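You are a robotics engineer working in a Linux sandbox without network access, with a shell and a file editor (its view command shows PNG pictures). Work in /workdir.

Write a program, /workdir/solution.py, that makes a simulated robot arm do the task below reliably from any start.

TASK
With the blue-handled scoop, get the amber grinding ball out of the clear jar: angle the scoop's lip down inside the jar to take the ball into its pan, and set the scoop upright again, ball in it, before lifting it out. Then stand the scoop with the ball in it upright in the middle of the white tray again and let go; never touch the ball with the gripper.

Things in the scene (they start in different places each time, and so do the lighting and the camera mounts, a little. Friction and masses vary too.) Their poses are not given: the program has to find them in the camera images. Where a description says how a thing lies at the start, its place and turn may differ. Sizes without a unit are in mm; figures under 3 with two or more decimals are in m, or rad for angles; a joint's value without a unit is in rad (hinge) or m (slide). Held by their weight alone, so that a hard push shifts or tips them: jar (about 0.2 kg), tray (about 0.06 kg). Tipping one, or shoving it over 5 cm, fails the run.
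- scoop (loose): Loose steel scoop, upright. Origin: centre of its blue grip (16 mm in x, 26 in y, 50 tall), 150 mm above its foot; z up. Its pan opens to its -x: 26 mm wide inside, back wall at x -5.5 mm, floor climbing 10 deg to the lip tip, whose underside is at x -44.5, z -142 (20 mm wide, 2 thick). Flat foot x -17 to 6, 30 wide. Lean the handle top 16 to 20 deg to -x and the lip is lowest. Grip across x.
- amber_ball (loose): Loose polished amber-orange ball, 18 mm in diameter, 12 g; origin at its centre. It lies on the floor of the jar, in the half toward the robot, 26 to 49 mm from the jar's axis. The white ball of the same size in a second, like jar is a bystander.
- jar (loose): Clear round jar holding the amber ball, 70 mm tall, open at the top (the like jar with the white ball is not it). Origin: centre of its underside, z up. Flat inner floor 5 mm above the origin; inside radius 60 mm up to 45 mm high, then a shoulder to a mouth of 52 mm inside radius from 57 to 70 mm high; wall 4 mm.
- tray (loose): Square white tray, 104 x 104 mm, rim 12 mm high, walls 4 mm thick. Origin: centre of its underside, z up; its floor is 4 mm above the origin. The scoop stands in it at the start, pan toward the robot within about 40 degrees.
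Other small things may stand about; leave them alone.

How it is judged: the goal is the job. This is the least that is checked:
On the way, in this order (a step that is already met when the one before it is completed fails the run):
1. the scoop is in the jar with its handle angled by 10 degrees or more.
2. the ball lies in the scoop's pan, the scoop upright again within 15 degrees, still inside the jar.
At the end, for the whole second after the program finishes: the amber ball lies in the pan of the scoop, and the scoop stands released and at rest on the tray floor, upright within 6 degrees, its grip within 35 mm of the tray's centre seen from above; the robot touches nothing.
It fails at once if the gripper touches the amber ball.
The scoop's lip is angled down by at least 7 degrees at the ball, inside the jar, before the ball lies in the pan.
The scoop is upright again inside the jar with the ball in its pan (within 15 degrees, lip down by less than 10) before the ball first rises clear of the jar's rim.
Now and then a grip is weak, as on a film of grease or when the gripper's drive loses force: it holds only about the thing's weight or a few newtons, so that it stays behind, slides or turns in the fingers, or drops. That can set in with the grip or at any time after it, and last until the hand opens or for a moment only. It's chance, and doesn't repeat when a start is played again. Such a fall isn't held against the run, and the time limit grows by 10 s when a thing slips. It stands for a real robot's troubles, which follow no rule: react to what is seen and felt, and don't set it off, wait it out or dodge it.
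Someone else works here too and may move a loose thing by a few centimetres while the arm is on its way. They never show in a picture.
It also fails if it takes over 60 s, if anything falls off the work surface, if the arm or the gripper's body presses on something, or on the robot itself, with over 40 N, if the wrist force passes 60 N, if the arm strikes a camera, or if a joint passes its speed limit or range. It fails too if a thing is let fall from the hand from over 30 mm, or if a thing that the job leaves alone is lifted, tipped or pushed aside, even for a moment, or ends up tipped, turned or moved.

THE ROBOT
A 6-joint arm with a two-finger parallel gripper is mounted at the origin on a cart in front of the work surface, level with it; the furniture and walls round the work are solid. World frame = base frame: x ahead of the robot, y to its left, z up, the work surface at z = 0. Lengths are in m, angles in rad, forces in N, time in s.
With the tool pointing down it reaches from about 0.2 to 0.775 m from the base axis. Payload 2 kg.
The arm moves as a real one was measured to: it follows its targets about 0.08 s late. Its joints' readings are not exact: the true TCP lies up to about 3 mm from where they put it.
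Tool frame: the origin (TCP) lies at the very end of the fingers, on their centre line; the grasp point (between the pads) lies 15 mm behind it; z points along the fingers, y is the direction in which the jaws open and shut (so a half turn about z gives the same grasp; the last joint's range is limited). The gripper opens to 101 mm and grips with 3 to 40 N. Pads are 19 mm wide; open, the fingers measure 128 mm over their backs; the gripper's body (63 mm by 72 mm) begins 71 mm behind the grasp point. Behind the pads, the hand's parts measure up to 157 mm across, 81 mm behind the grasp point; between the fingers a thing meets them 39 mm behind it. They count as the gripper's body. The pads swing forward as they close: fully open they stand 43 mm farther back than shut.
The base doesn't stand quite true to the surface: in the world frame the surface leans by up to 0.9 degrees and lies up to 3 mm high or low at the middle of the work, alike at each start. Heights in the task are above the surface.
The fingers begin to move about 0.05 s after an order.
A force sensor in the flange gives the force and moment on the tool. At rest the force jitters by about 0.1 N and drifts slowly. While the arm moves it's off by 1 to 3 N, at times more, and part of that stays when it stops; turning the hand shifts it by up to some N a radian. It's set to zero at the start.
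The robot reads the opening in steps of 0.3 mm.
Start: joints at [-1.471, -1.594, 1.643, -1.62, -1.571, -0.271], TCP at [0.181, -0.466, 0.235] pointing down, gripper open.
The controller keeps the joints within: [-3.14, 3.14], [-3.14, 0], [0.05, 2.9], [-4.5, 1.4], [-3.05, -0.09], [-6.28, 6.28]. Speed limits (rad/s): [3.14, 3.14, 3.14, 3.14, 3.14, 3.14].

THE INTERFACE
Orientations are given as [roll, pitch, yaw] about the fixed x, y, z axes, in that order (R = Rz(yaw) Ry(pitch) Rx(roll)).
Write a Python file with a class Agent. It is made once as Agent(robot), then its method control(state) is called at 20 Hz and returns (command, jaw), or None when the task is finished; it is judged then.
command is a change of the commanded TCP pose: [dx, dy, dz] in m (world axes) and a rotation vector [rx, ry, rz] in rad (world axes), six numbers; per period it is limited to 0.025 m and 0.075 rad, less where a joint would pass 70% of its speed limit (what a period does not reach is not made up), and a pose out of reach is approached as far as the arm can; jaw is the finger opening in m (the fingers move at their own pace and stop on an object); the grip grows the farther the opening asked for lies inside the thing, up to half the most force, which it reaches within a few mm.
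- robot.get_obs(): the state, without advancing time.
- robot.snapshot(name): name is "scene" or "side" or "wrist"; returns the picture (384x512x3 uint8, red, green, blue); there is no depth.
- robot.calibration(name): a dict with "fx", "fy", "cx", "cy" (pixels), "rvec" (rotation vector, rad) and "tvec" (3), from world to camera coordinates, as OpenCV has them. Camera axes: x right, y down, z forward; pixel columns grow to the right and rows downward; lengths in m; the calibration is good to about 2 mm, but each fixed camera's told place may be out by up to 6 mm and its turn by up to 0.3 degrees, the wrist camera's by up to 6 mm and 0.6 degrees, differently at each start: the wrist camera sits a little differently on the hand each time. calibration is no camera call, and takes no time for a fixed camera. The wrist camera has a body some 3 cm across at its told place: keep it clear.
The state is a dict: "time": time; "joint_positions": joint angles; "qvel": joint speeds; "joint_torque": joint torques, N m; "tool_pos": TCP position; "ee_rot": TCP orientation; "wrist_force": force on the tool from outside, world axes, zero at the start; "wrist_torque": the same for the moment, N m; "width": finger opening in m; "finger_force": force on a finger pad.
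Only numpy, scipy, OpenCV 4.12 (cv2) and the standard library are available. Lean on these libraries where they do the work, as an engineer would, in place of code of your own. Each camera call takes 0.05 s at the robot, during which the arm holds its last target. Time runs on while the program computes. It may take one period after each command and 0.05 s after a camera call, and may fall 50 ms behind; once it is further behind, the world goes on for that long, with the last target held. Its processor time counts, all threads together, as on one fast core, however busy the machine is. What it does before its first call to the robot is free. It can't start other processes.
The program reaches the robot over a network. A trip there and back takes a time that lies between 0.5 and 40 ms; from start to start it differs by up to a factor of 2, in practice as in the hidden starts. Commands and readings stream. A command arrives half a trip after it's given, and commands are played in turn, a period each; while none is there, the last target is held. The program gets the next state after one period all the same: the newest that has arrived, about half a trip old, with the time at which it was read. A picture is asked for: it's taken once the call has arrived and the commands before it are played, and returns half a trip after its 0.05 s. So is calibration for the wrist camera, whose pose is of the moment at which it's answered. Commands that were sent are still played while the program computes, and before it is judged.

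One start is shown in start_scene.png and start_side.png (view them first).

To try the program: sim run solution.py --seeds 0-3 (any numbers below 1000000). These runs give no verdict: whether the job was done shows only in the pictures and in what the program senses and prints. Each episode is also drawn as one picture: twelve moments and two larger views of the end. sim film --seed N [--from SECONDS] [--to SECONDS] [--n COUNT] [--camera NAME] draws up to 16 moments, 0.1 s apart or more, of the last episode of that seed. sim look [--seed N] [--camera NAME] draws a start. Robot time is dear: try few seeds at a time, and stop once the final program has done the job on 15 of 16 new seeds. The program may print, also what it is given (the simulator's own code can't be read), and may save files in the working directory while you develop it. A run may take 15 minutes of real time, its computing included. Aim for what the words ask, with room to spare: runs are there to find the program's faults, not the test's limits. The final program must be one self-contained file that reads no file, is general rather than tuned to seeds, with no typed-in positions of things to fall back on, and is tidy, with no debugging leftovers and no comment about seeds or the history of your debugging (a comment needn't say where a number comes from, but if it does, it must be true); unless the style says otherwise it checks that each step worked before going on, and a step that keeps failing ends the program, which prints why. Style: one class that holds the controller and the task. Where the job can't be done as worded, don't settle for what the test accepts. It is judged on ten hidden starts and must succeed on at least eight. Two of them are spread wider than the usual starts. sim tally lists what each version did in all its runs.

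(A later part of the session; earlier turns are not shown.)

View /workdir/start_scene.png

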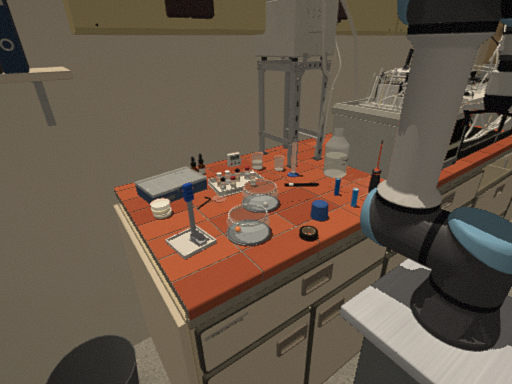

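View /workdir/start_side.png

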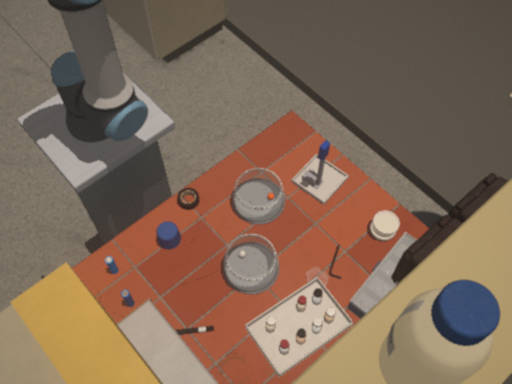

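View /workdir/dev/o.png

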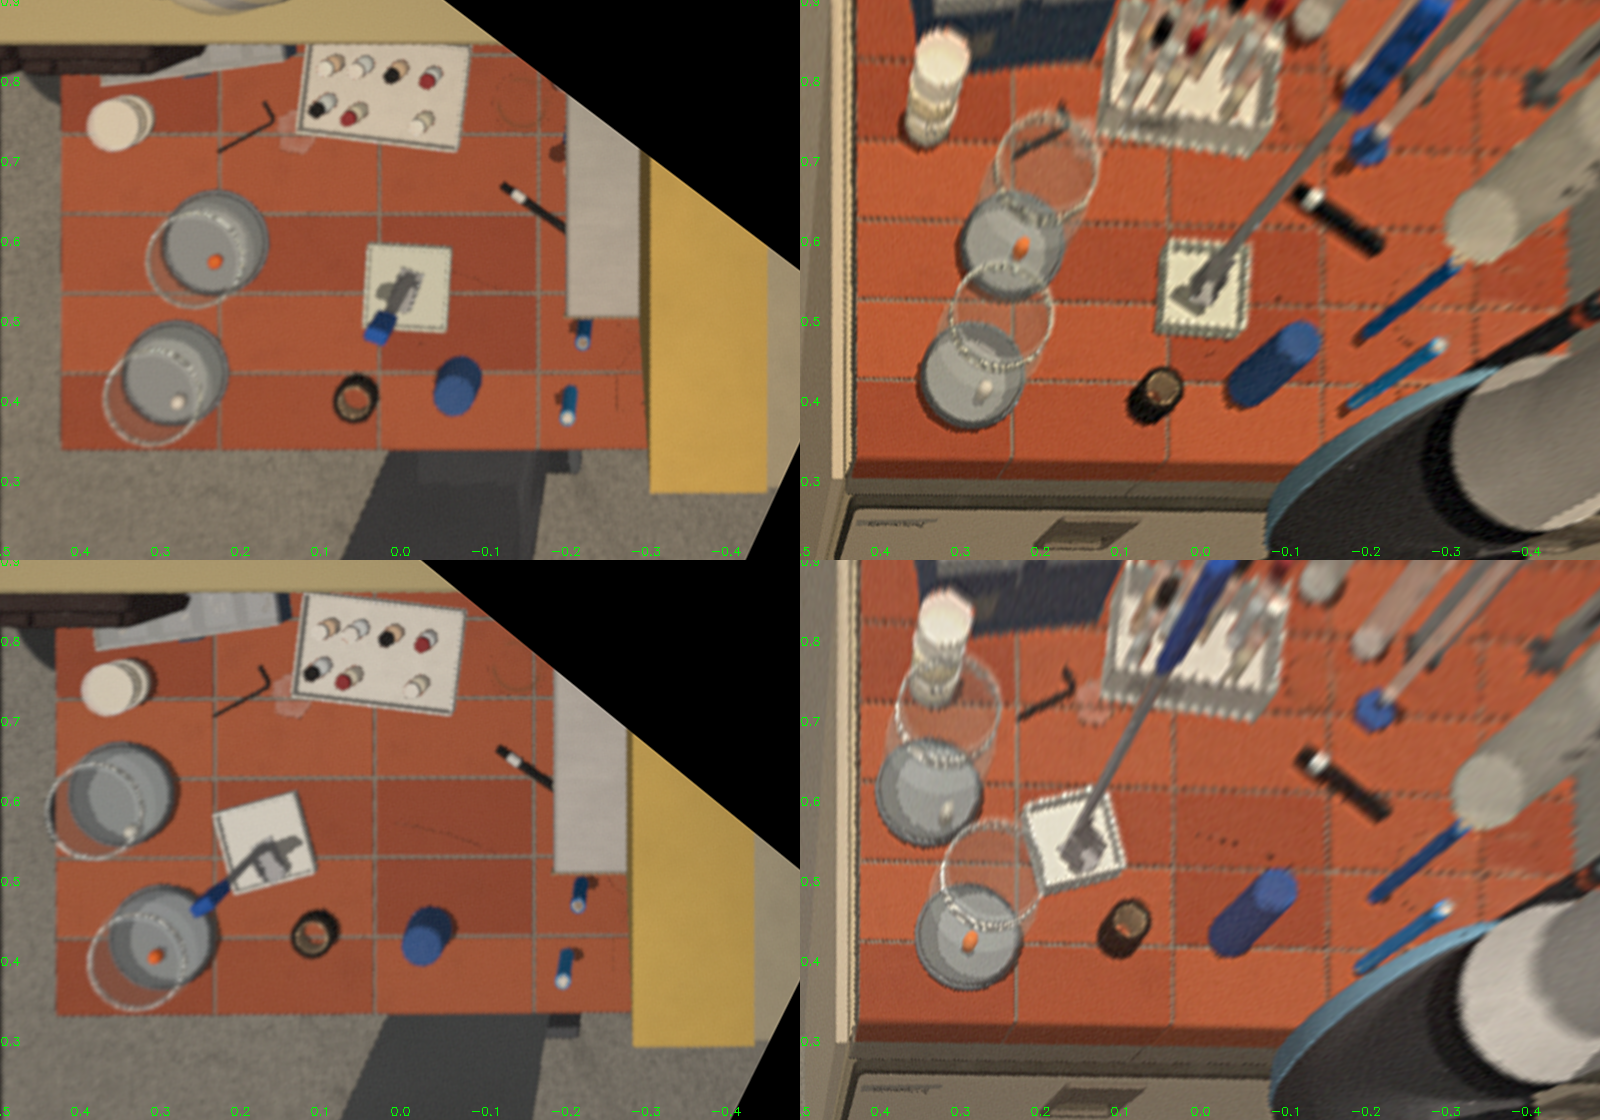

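```bash
cd /workdir; cat > dev/p1.py <<'E'
import numpy as np, cv2, pickle, time, os
from scipy.spatial.transform import Rotation as Rot
def proj(c,P):
    Q=P@cv2.Rodrigues(np.array(c['rvec']))[0].T+c['tvec']
    return np.stack([Q[...,0]/Q[...,2]*c['fx']+c['cx'],Q[...,1]/Q[...,2]*c['fy']+c['cy']],-1).astype('f4')
def samp(im,c,P): return cv2.remap(im,proj(c,P),None,cv2.INTER_LINEAR)
def down(yaw): return Rot.from_euler('xyz',[np.pi,0,yaw])
class Agent:
    def __init__(s, robot):
        s.r=robot; s.g=None; s.jaw=0.1; s.log=[]; s.pics=[]
    def control(s, st):
        s.st=st; s.log.append(st)
        if s.g is None:
            s.p=np.array(st['tool_pos']); s.R=Rot.from_euler('xyz',st['ee_rot']); s.g=s.run()
        c=next(s.g,None)
        if c is None:
            pickle.dump((s.pics,s.log),open('dev/ex_%d.pkl'%int(abs(s.pics[0][2]['tvec'][0])*1e5),'wb')); return None
        return c,s.jaw
    def snap(s,n):
        im=s.r.snapshot(n); c=s.r.calibration(n); s.pics.append((n,im,c,s.st)); return im,c
    def wait(s,n):
        for i in range(n): yield np.zeros(6)
    def move(s,p,R,T):
        p0,R0=s.p.copy(),s.R; rv=(R*R0.inv()).as_rotvec(); n=int(T*20)
        for i in range(1,n+1):
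            t=i/n; a=t*t*(3-2*t); pn=p0+a*(np.array(p)-p0); Rn=Rot.from_rotvec(a*rv)*R0
            c=np.r_[pn-s.p,(Rn*s.R.inv()).as_rotvec()]; s.p,s.R=pn,Rn; yield c
        yield from s.wait(6)
        print(round(s.st['time'],2),np.round((s.st['tool_pos']-s.p)*1e3,2),np.round(s.st['joint_positions'],2),np.round(s.st['wrist_force'],2))
    def run(s):
        V=[s.snap('side'),s.snap('scene')]; s.snap('wrist')
        X,Y=np.meshgrid(np.arange(.25,.8,.003),np.arange(-.3,.55,.003),indexing='ij')
        sc=1;J=1
        for im,c in V:
            f=im.astype('f4'); b=np.clip((f[...,2]-f[...,0])/(f.sum(2)+30)*4,0,1)
            sc=sc*sum(samp(b,c,np.stack([X,Y,0*X+z],-1)) for z in (.135,.145,.155,.165,.175))
            red=np.clip(((f[...,0]-f[...,2])/(f.sum(2)+10)-.15)*6,0,1)
            m=samp(red,c,np.stack([X,Y,0*X+.004],-1))
            r=np.hypot(*np.mgrid[-26:27,-26:27])*.003
            k=((r>.066)&(r<.076)).astype('f4'); k2=((r>.05)&(r<.062)).astype('f4')
            J=J*np.clip(cv2.filter2D(m,-1,k/k.sum()-k2/k2.sum()),0,1)
        i=np.argmax(cv2.GaussianBlur(sc,(0,0),1.5)); g=np.array([X.flat[i],Y.flat[i]]); print('grip',g,sc.max())
        js=[]
        for _ in range(4):
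            i=np.argmax(J); js.append(np.array([X.flat[i],Y.flat[i]])); print('jar',js[-1],J.flat[i]); J[np.hypot(X-js[-1][0],Y-js[-1][1])<.08]=0
        az=np.arctan2(g[1],g[0])
        yield from s.move([.36,-.12,.3],down(-1.3),1.6)
        R=down(az-np.pi/2)
        yield from s.move([*g,.3],R,1.8); s.snap('wrist')
        yield from s.move([*g,.22],R,.6); s.snap('wrist')
        s.jaw=.05
        yield from s.move([*g,.139],R,.8); s.snap('wrist');s.snap('scene')
        s.jaw=0
        yield from s.wait(20); s.snap('wrist'); print(s.st['width'],s.st['finger_force'])
        yield from s.move([*g,.24],R,1); s.snap('wrist');s.snap('scene')
        j=js[0]; u=j/np.linalg.norm(j); R=down(np.arctan2(j[1],j[0])-np.pi/2)
        yield from s.move([*(j+.02*u),.24],R,1.5); s.snap('wrist')
        yield from s.move([*(j+.03*u),.16],R,1); s.snap('wrist')
        yield from s.move([*(j-.02*u),.16],Rot.from_rotvec(np.cross([0,0,1],[*-u,0])*.35)*R,1); s.snap('wrist');s.snap('scene');s.snap('side')
E
sim run dev/p1.py --seeds 2-4; ls dev pics
```

```text
seed 2: ran (15.0 s)
  peaks (forces smoothed over 0.04 s; joint_speed as a share of its limit): {'wrist_N': 7.7, 'joint_speed': 0.29}
  printed:
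    grip [0.427 0.267] 25.0
    jar [0.406 0.285] 0.24953023
    jar [0.595 0.276] 0.16703145
    jar [0.613 0.075] 0.16429667
    jar [0.778 0.36 ] 0.05575322
    2.08 [0.   0.02 0.  ] [-0.68 -1.88  1.72 -1.4  -1.57  0.62] [-0.1  -0.69 -0.19]
    4.18 [-0.01  0.01 -0.02] [ 0.29 -1.58  1.46 -1.45 -1.57  1.3 ] [ 0.25 -0.52  0.25]
    5.16 [-0.01 -0.   -0.01] [ 0.29 -1.58  1.67 -1.66 -1.57  1.3 ] [-0.14  0.16  0.39]
    6.33 [-0. -0. -0.] [ 0.29 -1.55  1.84 -1.87 -1.57  1.3 ] [ 0.54 -0.17  0.25]
    0.020164 14.793822191720096
    8.84 [-0.08 -0.01 -0.15] [ 0.29 -1.59  1.62 -1.61 -1.57  1.3 ] [ 0.3  -0.29 -1.93]
    10.78 [-0.08 -0.02 -0.15] [ 0.35 -1.56  1.59 -1.61 -1.57  1.31] [ 0.11 -0.28 -1.82]
    12.15 [-0.1  -0.03 -0.15] [ 0.35 -1.5   1.75 -1.81 -1.57  1.31] [ 0.36  0.11 -0.94]
    13.52 [-0.15 -0.07 -0.2 ] [ 0.23 -1.88  2.21 -2.23 -1.44  1.21] [ 0.24  0.11 -1.34]
seed 3: ran (15.07 s, 0.05 s of it while the program computed)
  peaks (forces smoothed over 0.04 s; joint_speed as a share of its limit): {'wrist_N': 3.03, 'joint_speed': 0.29}
  printed:
    grip [0.577 0.024] 24.99747
    jar [0.418 0.228] 0.36535794
    jar [0.574 0.018] 0.2841148
    jar [0.592 0.201] 0.24731429
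    jar [0.79  0.066] 0.054389972
    2.13 [0.   0.02 0.  ] [-0.68 -1.88  1.72 -1.4  -1.57  0.62] [-0.23 -0.95 -1.02]
    4.23 [ 0.    0.   -0.01] [-0.19 -1.4   1.27 -1.44 -1.57  1.34] [-0.33 -0.59 -0.22]
    5.21 [-0.   -0.   -0.01] [-0.19 -1.4   1.48 -1.64 -1.57  1.34] [ 0.14 -0.58 -0.62]
    6.38 [-0.01 -0.   -0.02] [-0.19 -1.37  1.65 -1.85 -1.57  1.34] [ 0.31 -0.53  0.22]
    0.01562 17.48943328857422
    8.89 [-0.05  0.01 -0.11] [-0.19 -1.41  1.43 -1.59 -1.57  1.34] [ 0.17 -0.11 -2.27]
    10.82 [-0.06  0.01 -0.1 ] [ 0.23 -1.6   1.64 -1.61 -1.57  1.3 ] [-0.   -0.62 -1.82]
    12.2 [-0.07 -0.01 -0.11] [ 0.23 -1.55  1.8  -1.81 -1.57  1.3 ] [-0.47 -0.12 -1.56]
    13.57 [-0.11 -0.03 -0.13] [ 0.1  -1.94  2.25 -2.2  -1.44  1.19] [ 0.05  0.46 -1.68]
seed 4: ran (15.09 s, 0.05 s of it while the program computed)
  peaks (forces smoothed over 0.04 s; joint_speed as a share of its limit): {'wrist_N': 2.87, 'joint_speed': 0.29}
  printed:
    grip [0.556 0.195] 14.666325
    jar [0.49 0.33] 0.33732554
    jar [ 0.559 -0.006] 0.30304304
    jar [0.55  0.174] 0.2514151
    jar [0.781 0.066] 0.08070984
    2.15 [0.   0.02 0.  ] [-0.68 -1.88  1.72 -1.4  -1.57  0.62] [-0.01  0.45 -0.18]
    4.25 [-0.    0.01 -0.01] [ 0.11 -1.37  1.23 -1.43 -1.57  1.34] [ 0.23 -0.06  0.23]
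    5.22 [-0.   -0.   -0.01] [ 0.11 -1.38  1.44 -1.64 -1.57  1.34] [0.53 0.71 0.11]
    6.4 [-0.    0.   -0.01] [ 0.11 -1.34  1.61 -1.84 -1.57  1.34] [ 0.44 -0.23  0.97]
    0.028968 18.048278983127943
    8.91 [-0.08 -0.   -0.16] [ 0.11 -1.38  1.39 -1.59 -1.57  1.34] [ 0.37 -0.06 -1.73]
    10.84 [-0.08 -0.01 -0.17] [ 0.37 -1.32  1.33 -1.57 -1.57  1.35] [ 0.89 -0.72 -1.54]
    12.22 [-0.1  -0.03 -0.18] [ 0.38 -1.28  1.48 -1.77 -1.57  1.35] [ 0.94  0.08 -1.23]
    13.59 [-0.14 -0.06 -0.21] [ 0.29 -1.62  2.01 -2.29 -1.47  1.29] [ 0.58  0.16 -2.37]
seed 2 drawn, picture: /workdir/pics/film_5_2.png
seed 3 drawn, picture: /workdir/pics/film_5_3.png
seed 4 drawn, picture: /workdir/pics/film_5_4.png
3 run
dev:
ex_39913.pkl
ex_43782.pkl
ex_44826.pkl
m_scene.png
m_side.png
o.png
p0.py
p1.py
rect.py
start0.pkl
start1.pkl

pics:
film_5_2.png
film_5_3.png
film_5_4.png
look_10.png
look_11.png
look_12.png
look_13.png
look_14.png
look_15.png
look_16.png
look_17.png
look_18.png
look_19.png
look_20.png
look_21.png
look_22.png
look_23.png
look_24.png
look_25.png
look_26.png
look_27.png
look_28.png
look_5.png
look_6.png
look_7.png
look_8.png
look_9.png
```

```bash
cd /workdir; rm pics/look*; python3 -c "
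import cv2,numpy as np,glob,pickle
for k,f in enumerate(sorted(glob.glob('dev/ex_*'))):
    p,l=pickle.load(open(f,'rb'))
    w=[x[1][...,::-1] for x in p if x[0]=='wrist']
    cv2.imwrite('dev/w%d.png'%k,np.vstack([np.hstack(w[i*3:i*3+3]) for i in range(3)]))
"
```

View /workdir/dev/w0.png

View /workdir/dev/w1.png

View /workdir/dev/w2.png

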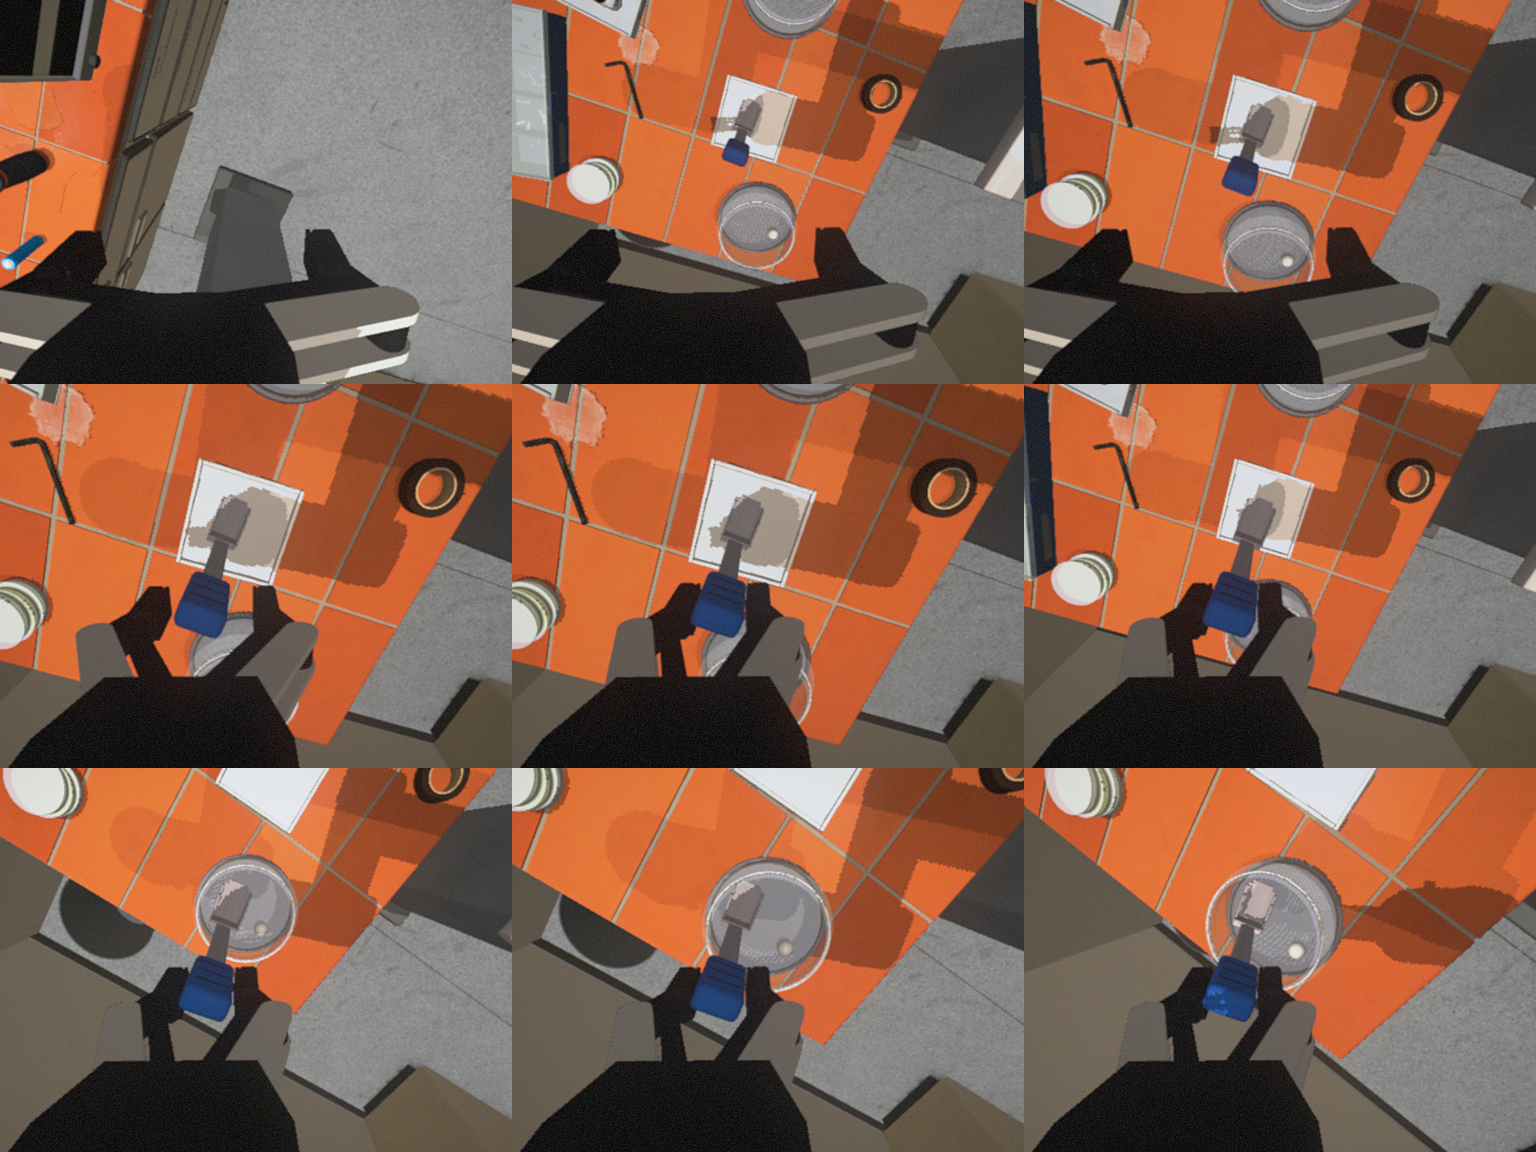

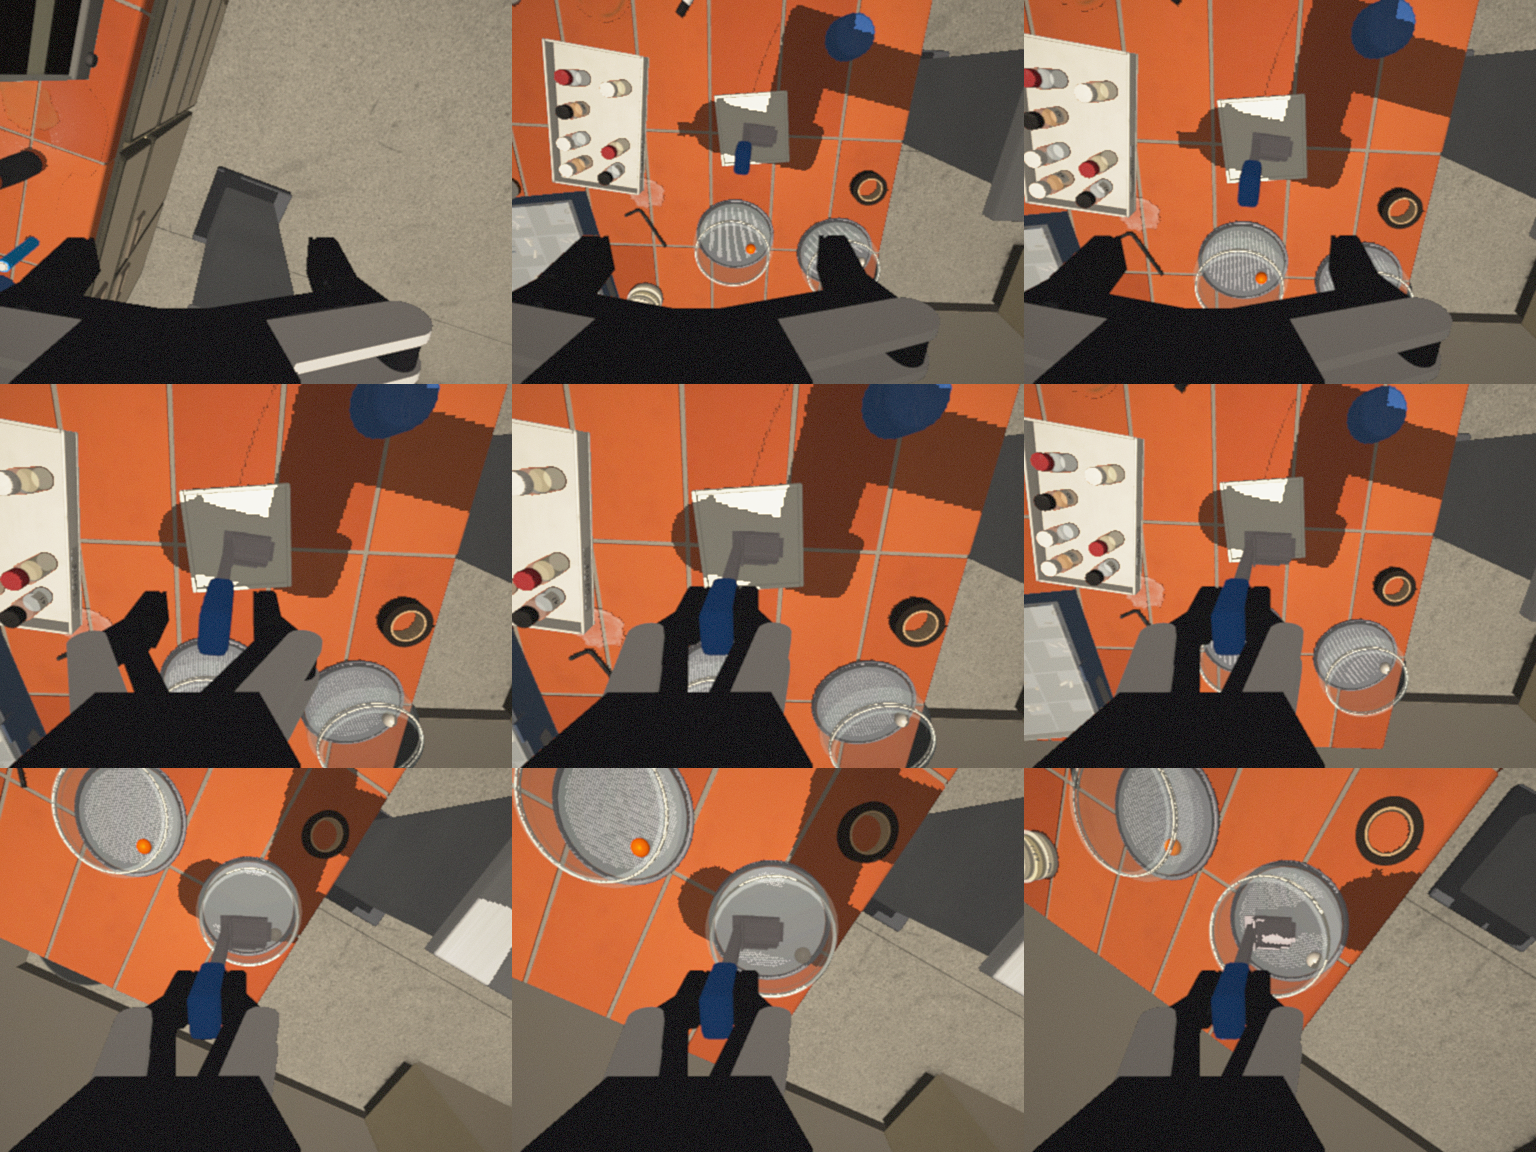

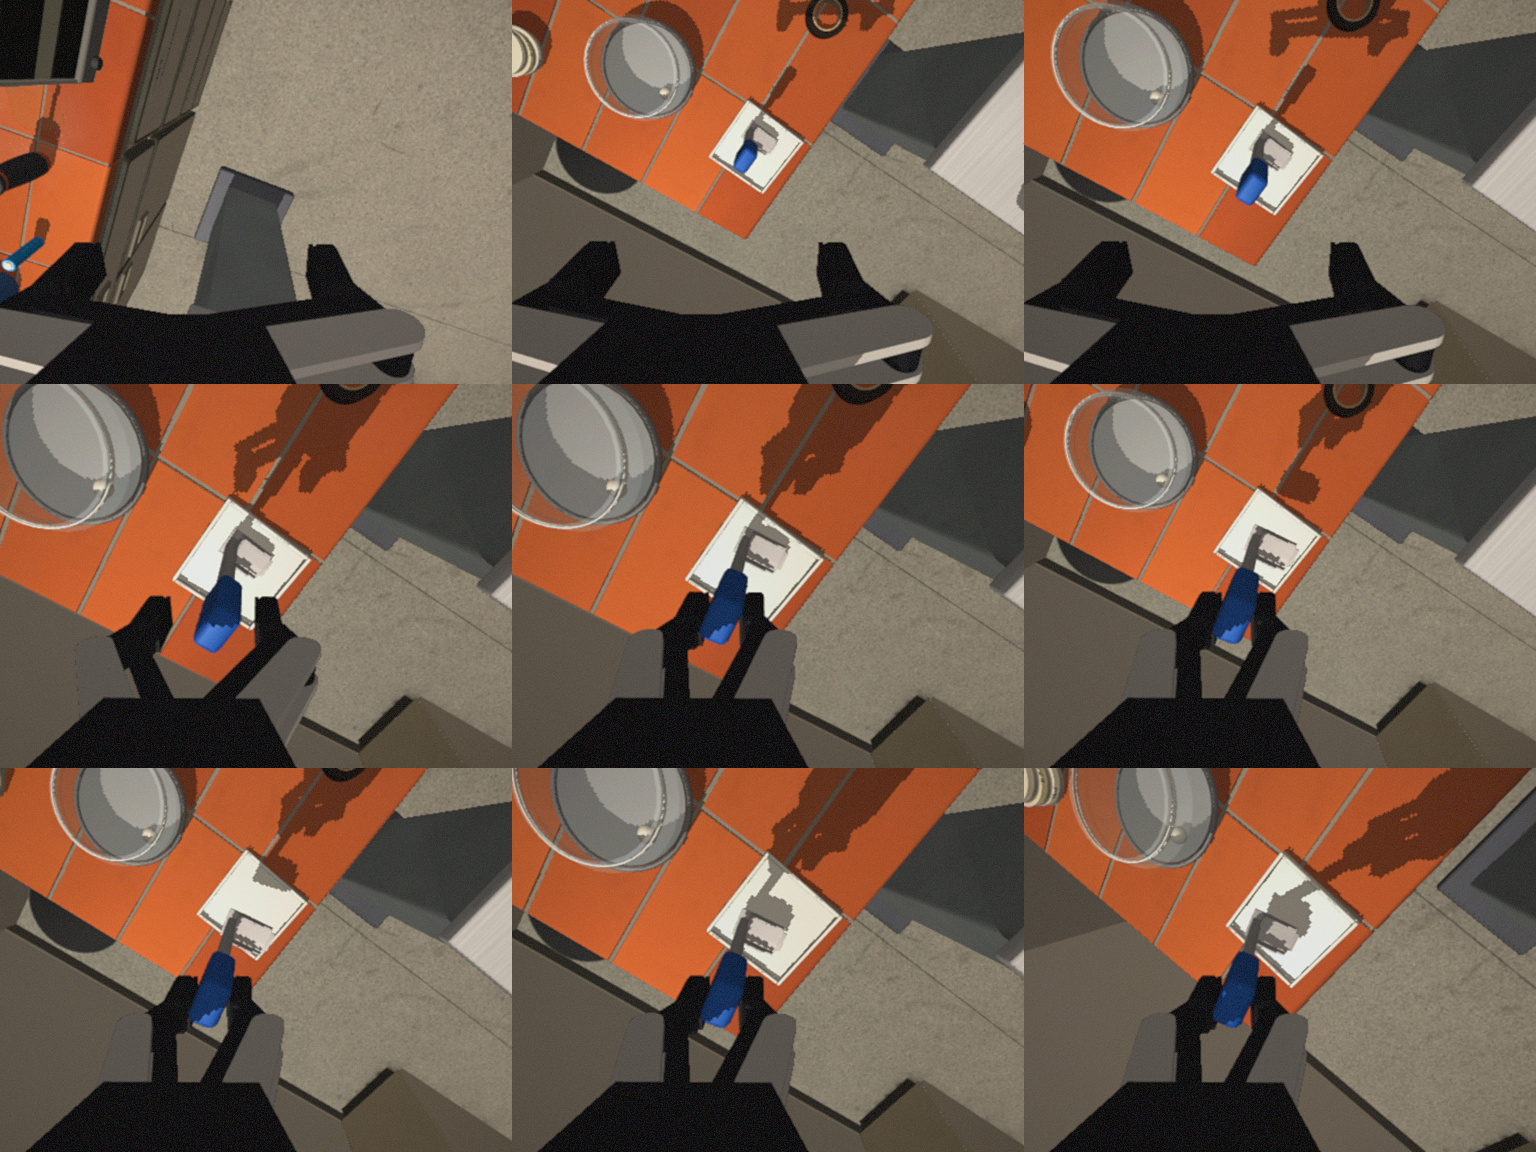

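```bash
cd /workdir; python3 -c "
import cv2,numpy as np,glob,pickle
rows=[]
for k,f in enumerate(sorted(glob.glob('dev/ex_*'))):
    p,l=pickle.load(open(f,'rb'))
    w=[x[1][...,::-1] for x in p if x[0]=='wrist']
    rows.append(np.hstack([cv2.resize(((w[i][100:280,170:290]/255.)**.7*255).astype('u1'),None,fx=3,fy=3,interpolation=cv2.INTER_CUBIC) for i in (2,3,4,7,8)]))
cv2.imwrite('dev/o.png',np.vstack(rows))
"
```

View /workdir/dev/o.png

View /workdir/pics/film_5_3.png

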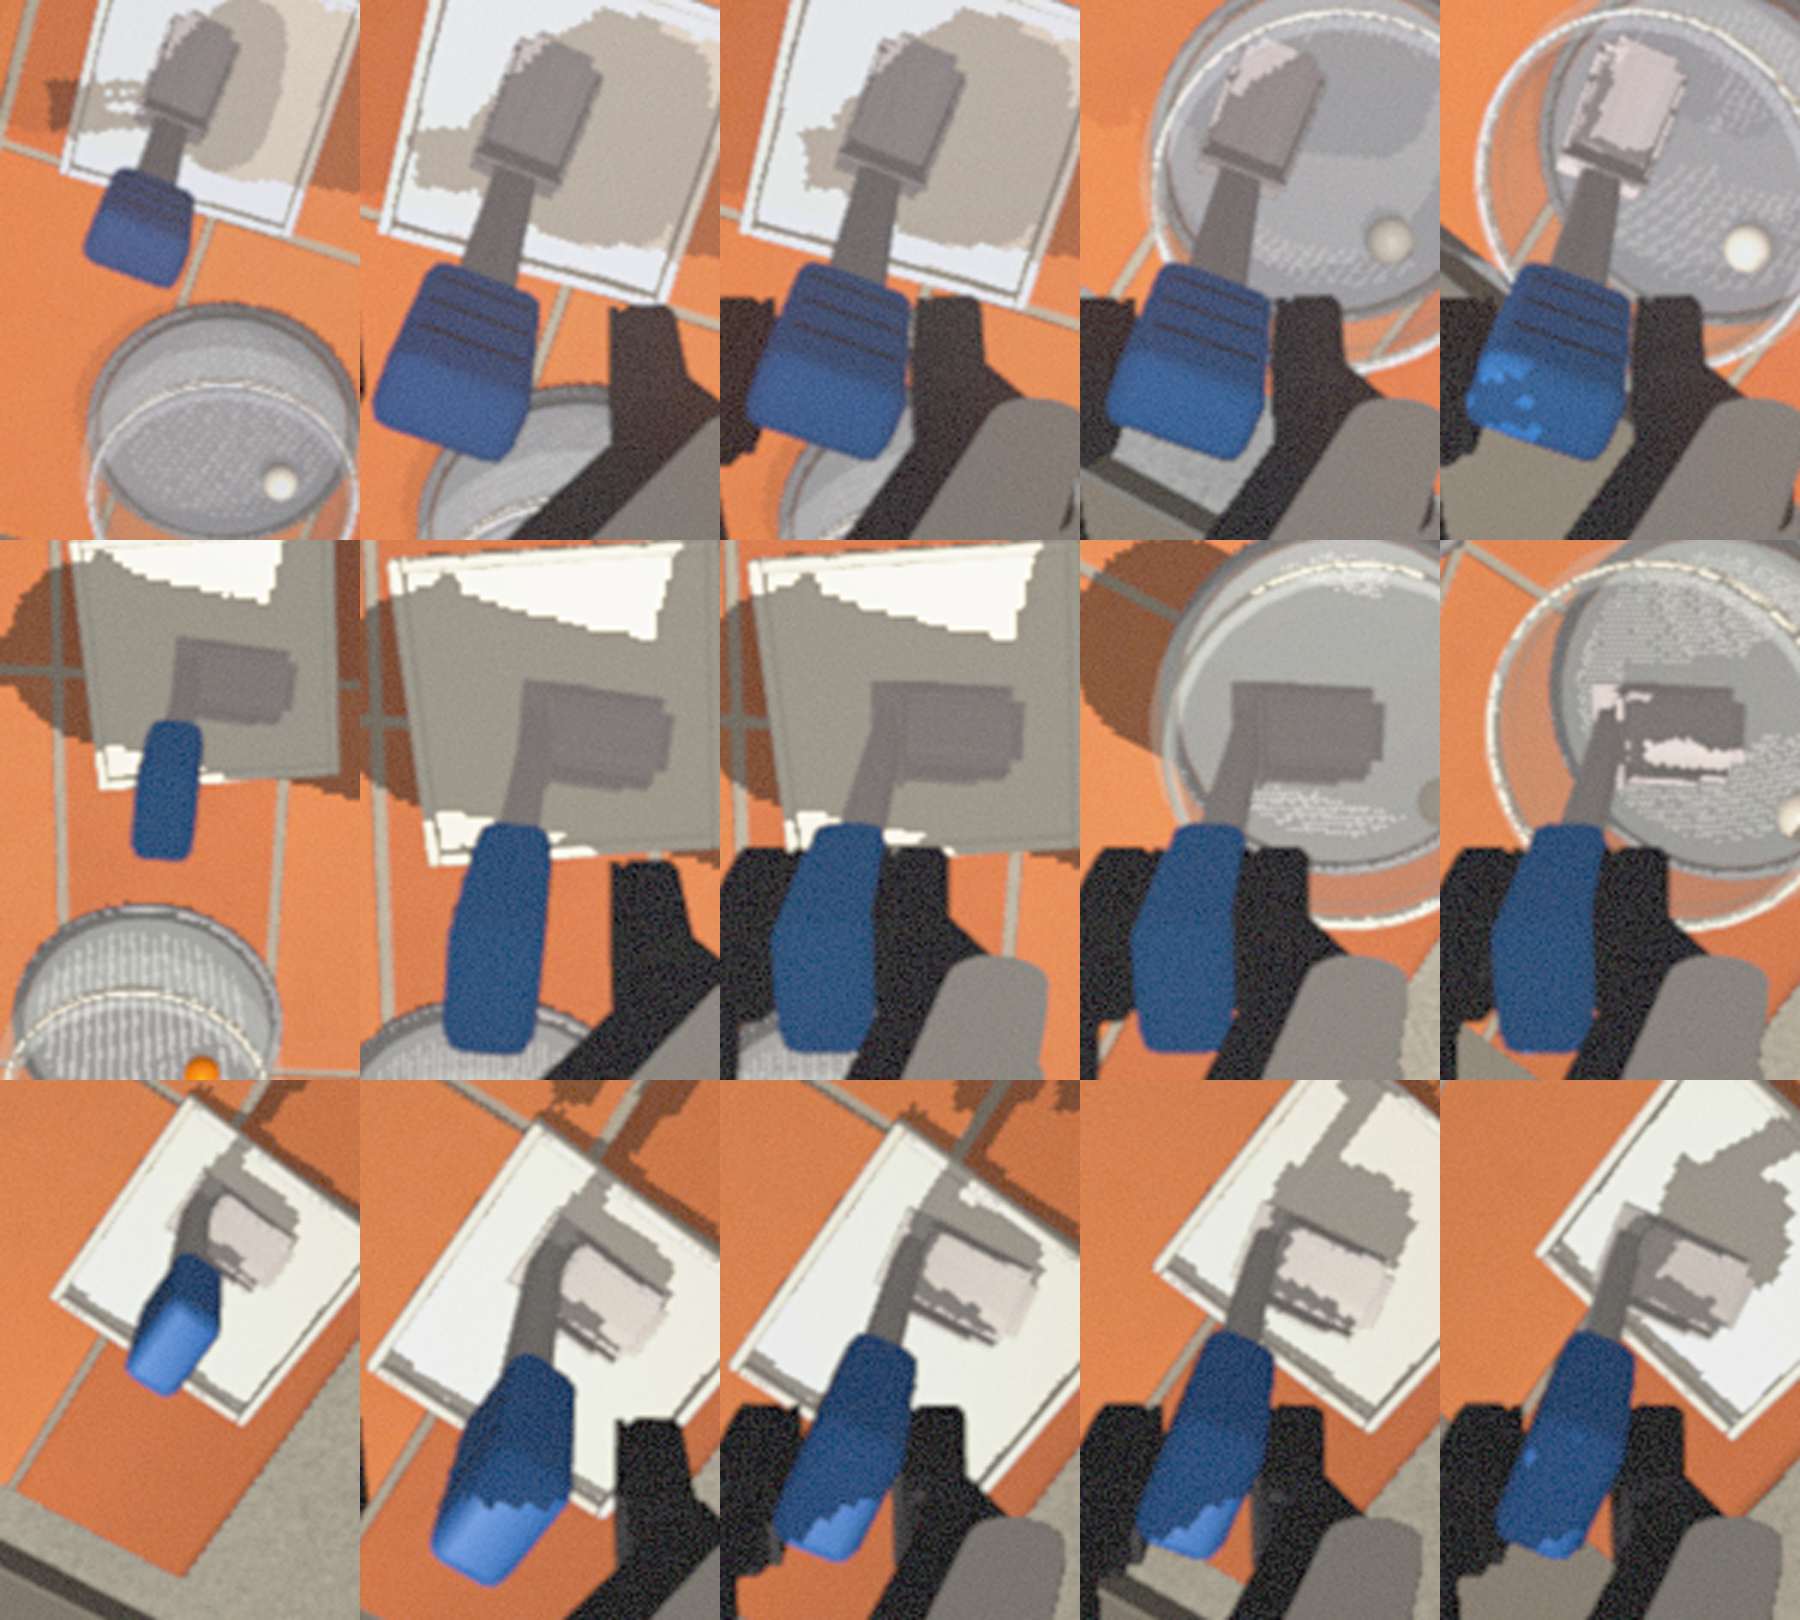

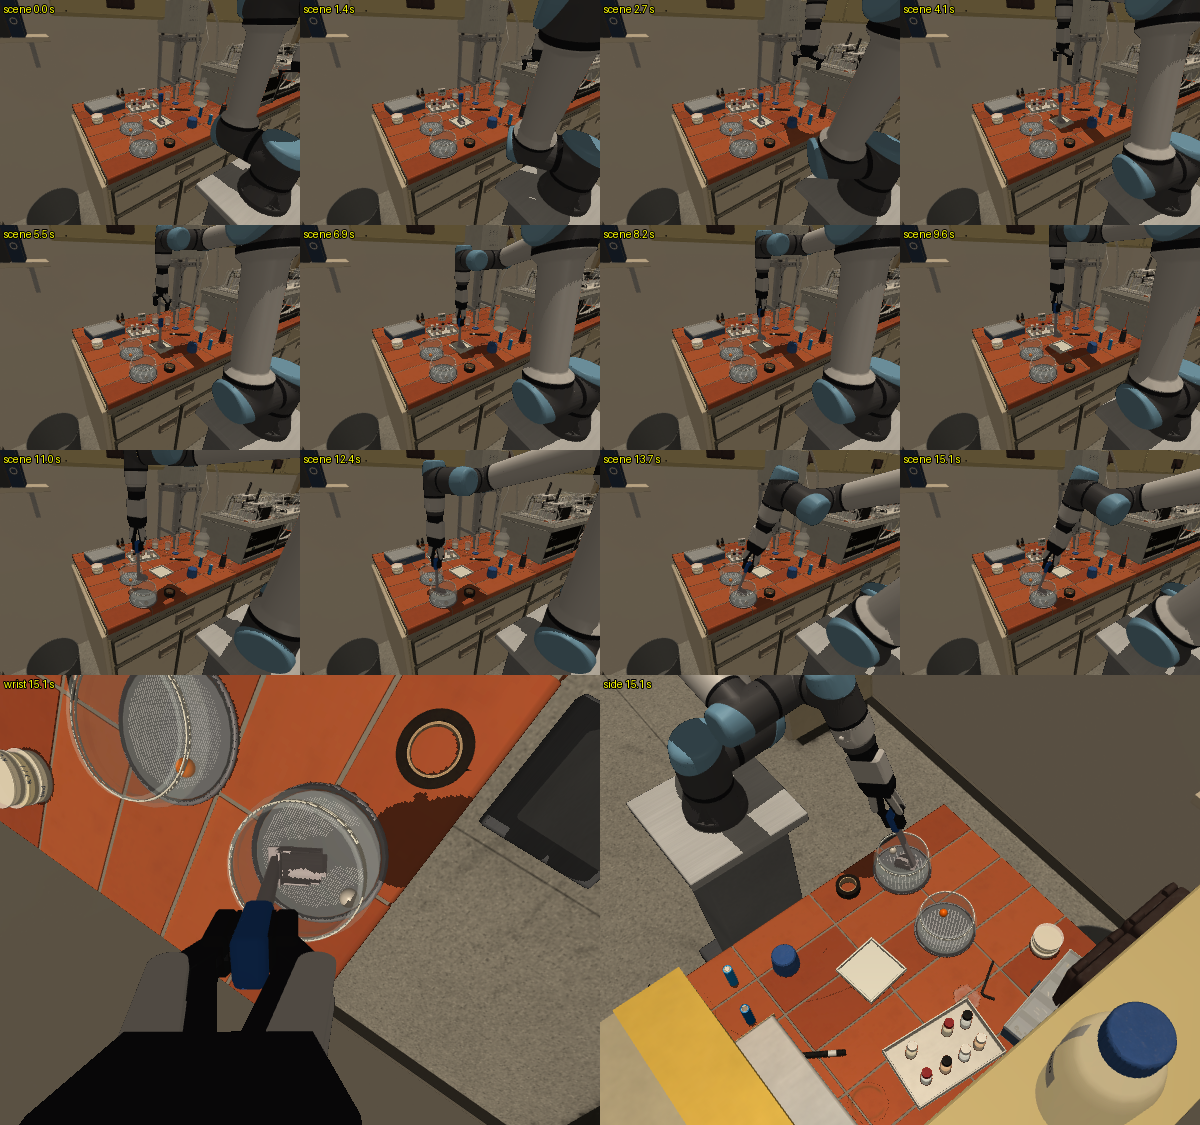

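```bash
cd /workdir; cat > dev/t1.py <<'E'
import cv2,numpy as np,glob,pickle
from scipy.spatial.transform import Rotation as Rot
np.set_printoptions(precision=2,suppress=True,linewidth=150)
for k,f in enumerate(sorted(glob.glob('dev/ex_*'))):
    p,l=pickle.load(open(f,'rb'))
    for n,im,c,st in p:
        if n!='wrist': continue
        R=cv2.Rodrigues(c['rvec'])[0].T; t=-R@c['tvec']; Rt=Rot.from_euler('xyz',st['ee_rot']).as_matrix()
        print(Rt.T@(t-st['tool_pos'])*1e3, Rot.from_matrix(Rt.T@R).as_rotvec(degrees=True))
    if k==1:
        w=[x[1] for x in p if x[0]=='wrist']
        for nm,i,u,v in [('ball',6,143,78),('ball',7,128,79),('ballglass',8,150,79),('tile',7,250,40),('shadowtile',7,400,20),('floor',7,260,130),('pan',7,240,165),('grip',7,205,230),('tray',3,260,135),('pan',3,250,165),('tileglass',7,15,40)]:
            print(nm,w[i][v-1:v+2,u-1:u+2].reshape(-1,3).mean(0),w[i][v-2:v+3,u-2:u+3].reshape(-1,3).std(0))
        for s in l[110:190:2]: print(round(s['time'],2),s['width'],round(s['finger_force'],1),s['wrist_force'],s['tool_pos'][2])
E
python3 dev/t1.py
```

```text
[  81.59   22.63 -171.78] [-16.75 -16.76  88.81]
[  81.59   22.63 -171.79] [-16.75 -16.76  88.82]
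[  81.58   22.63 -171.79] [-16.75 -16.76  88.81]
[  81.59   22.62 -171.78] [-16.75 -16.76  88.81]
[  81.58   22.62 -171.78] [-16.75 -16.76  88.81]
[  81.59   22.62 -171.78] [-16.75 -16.76  88.81]
[  81.6    22.62 -171.78] [-16.75 -16.76  88.82]
[  81.59   22.62 -171.78] [-16.75 -16.76  88.81]
[  81.58   22.62 -171.77] [-16.75 -16.76  88.81]
[  81.59   22.63 -171.78] [-16.75 -16.76  88.81]
[  81.59   22.63 -171.79] [-16.75 -16.76  88.82]
[  81.59   22.63 -171.79] [-16.75 -16.76  88.81]
[  81.59   22.63 -171.79] [-16.75 -16.76  88.81]
[  81.58   22.63 -171.78] [-16.75 -16.76  88.81]
[  81.59   22.63 -171.78] [-16.75 -16.76  88.82]
[  81.6    22.63 -171.78] [-16.75 -16.76  88.82]
[  81.59   22.63 -171.79] [-16.75 -16.76  88.81]
[  81.59   22.63 -171.77] [-16.75 -16.76  88.82]
ball [247.   155.11  10.  ] [ 0.49 12.74  0.  ]
ball [246.89 152.44  10.  ] [ 0.98 17.03  0.  ]
ballglass [214.33 122.44  56.89] [31.08  6.39 16.35]
tile [222.78 114.    60.  ] [0.94 1.77 3.22]
shadowtile [96.   51.33 31.44] [2.9  3.25 5.41]
floor [149.11 148.11 143.  ] [2.47 1.84 2.07]
pan [97.11 90.33 87.11] [2.56 2.62 2.45]
grip [27.89 53.44 92.56] [5.72 3.09 2.28]
tray [129.44 123.22 110.  ] [3.24 3.01 3.09]
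pan [97.33 91.22 88.56] [2.2  2.59 2.41]
tileglass [179.   106.78  70.56] [2.67 2.21 3.59]
5.88 0.049984 0.0 [-0.74  0.78 -0.72] 0.16245957527934707
5.98 0.049984 0.0 [-0.19 -0.01 -0.18] 0.15008731960869925
6.08 0.049984 0.0 [ 0.15 -0.48 -1.53] 0.14182009755759545
6.18 0.049984 0.0 [ 0.37 -0.48 -0.09] 0.13907019596824635
6.28 0.049984 0.0 [ 0.38 -0.48  0.1 ] 0.13895299701697622
6.38 0.049984 0.0 [ 0.31 -0.53  0.22] 0.1389838313742321
6.62 0.046008 0.0 [ 0.34 -0.41  0.13] 0.13901097926409395
6.72 0.033228 0.0 [ 0.11 -0.39 -0.04] 0.13899731293643733
6.82 0.020732 0.1 [-0.04 -0.63  0.48] 0.1389949131378439
6.92 0.01562 17.4 [ 0.33 -0.73  1.21] 0.13914314186363427
7.02 0.01562 17.5 [ 0.05 -0.59  1.43] 0.1391467480025074
7.12 0.01562 17.5 [ 0.11 -0.54  1.39] 0.13915127371711528
7.22 0.01562 17.5 [ 0.17 -0.93  1.12] 0.13914554633109902
7.32 0.01562 17.5 [ 0.04 -0.58  1.21] 0.13915127371711528
7.42 0.01562 17.5 [ 0.05 -0.56  1.26] 0.13915247543654113
7.52 0.01562 17.5 [ 0.15 -0.7   1.28] 0.13915127371711528
7.69 0.01562 17.2 [-0.07 -0.22 -2.01] 0.13939181299943532
7.79 0.01562 17.2 [-0.32 -0.84 -2.54] 0.14295467479799476
7.89 0.01562 17.2 [-0.33 -1.03 -1.79] 0.15120061630440532
7.99 0.01562 17.2 [-1.02 -0.44 -2.26] 0.16292239489743107
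8.09 0.01562 17.2 [ 0.37 -0.46 -2.12] 0.176880252071873
8.19 0.01562 17.2 [-0.23 -1.49 -2.33] 0.19185318293353834
8.29 0.01562 17.2 [-0.31 -0.3  -1.17] 0.2066208572840523
8.39 0.01562 17.2 [-0.58 -1.75 -1.05] 0.21998374018283412
8.49 0.01562 17.2 [ 0.15 -0.84 -2.07] 0.23070886198162568
8.59 0.01562 17.2 [ 0.48 -0.35 -1.5 ] 0.2376010090778433
8.69 0.01562 17.2 [ 0.08 -0.22 -1.8 ] 0.23985042883098678
8.79 0.01562 17.2 [ 0.19 -0.09 -2.04] 0.23992360717946454
8.89 0.01562 17.2 [ 0.17 -0.11 -2.27] 0.23988695646308006
9.12 0.01562 17.2 [ 0.64 -1.21 -2.02] 0.239865635920825
9.22 0.01562 17.2 [ 0.74 -1.21 -1.84] 0.23974930631295194
9.32 0.01562 17.2 [-0.06 -2.42 -1.74] 0.23977377775427386
9.43 0.01562 17.3 [-0.44 -1.25 -1.2 ] 0.23979926246852773
9.53 0.01562 17.3 [ 0.2  -1.58 -0.87] 0.2398377324179744
9.62 0.01562 17.3 [ 0.12 -1.04 -1.12] 0.23986414970295433
9.72 0.01562 17.3 [ 0.46 -1.21 -1.84] 0.23988714776913755
9.82 0.01562 17.3 [ 0.21 -1.17 -1.55] 0.23991738609323238
9.93 0.01562 17.3 [ 1.33 -1.03 -0.69] 0.23992908762014736
10.03 0.01562 17.3 [-0.46  0.66 -2.63] 0.2399359295002101
10.12 0.01562 17.3 [-0.6   0.63 -2.  ] 0.23994803799237618
[  81.58   22.61 -171.78] [-16.75 -16.76  88.81]
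[  81.59   22.62 -171.79] [-16.75 -16.76  88.82]
[  81.58   22.61 -171.79] [-16.75 -16.76  88.81]
[  81.58   22.61 -171.78] [-16.75 -16.76  88.81]
[  81.58   22.61 -171.78] [-16.75 -16.76  88.82]
[  81.59   22.61 -171.78] [-16.75 -16.76  88.81]
[  81.59   22.61 -171.78] [-16.75 -16.76  88.82]
[  81.58   22.61 -171.78] [-16.75 -16.76  88.81]
[  81.58   22.61 -171.76] [-16.75 -16.76  88.81]
```

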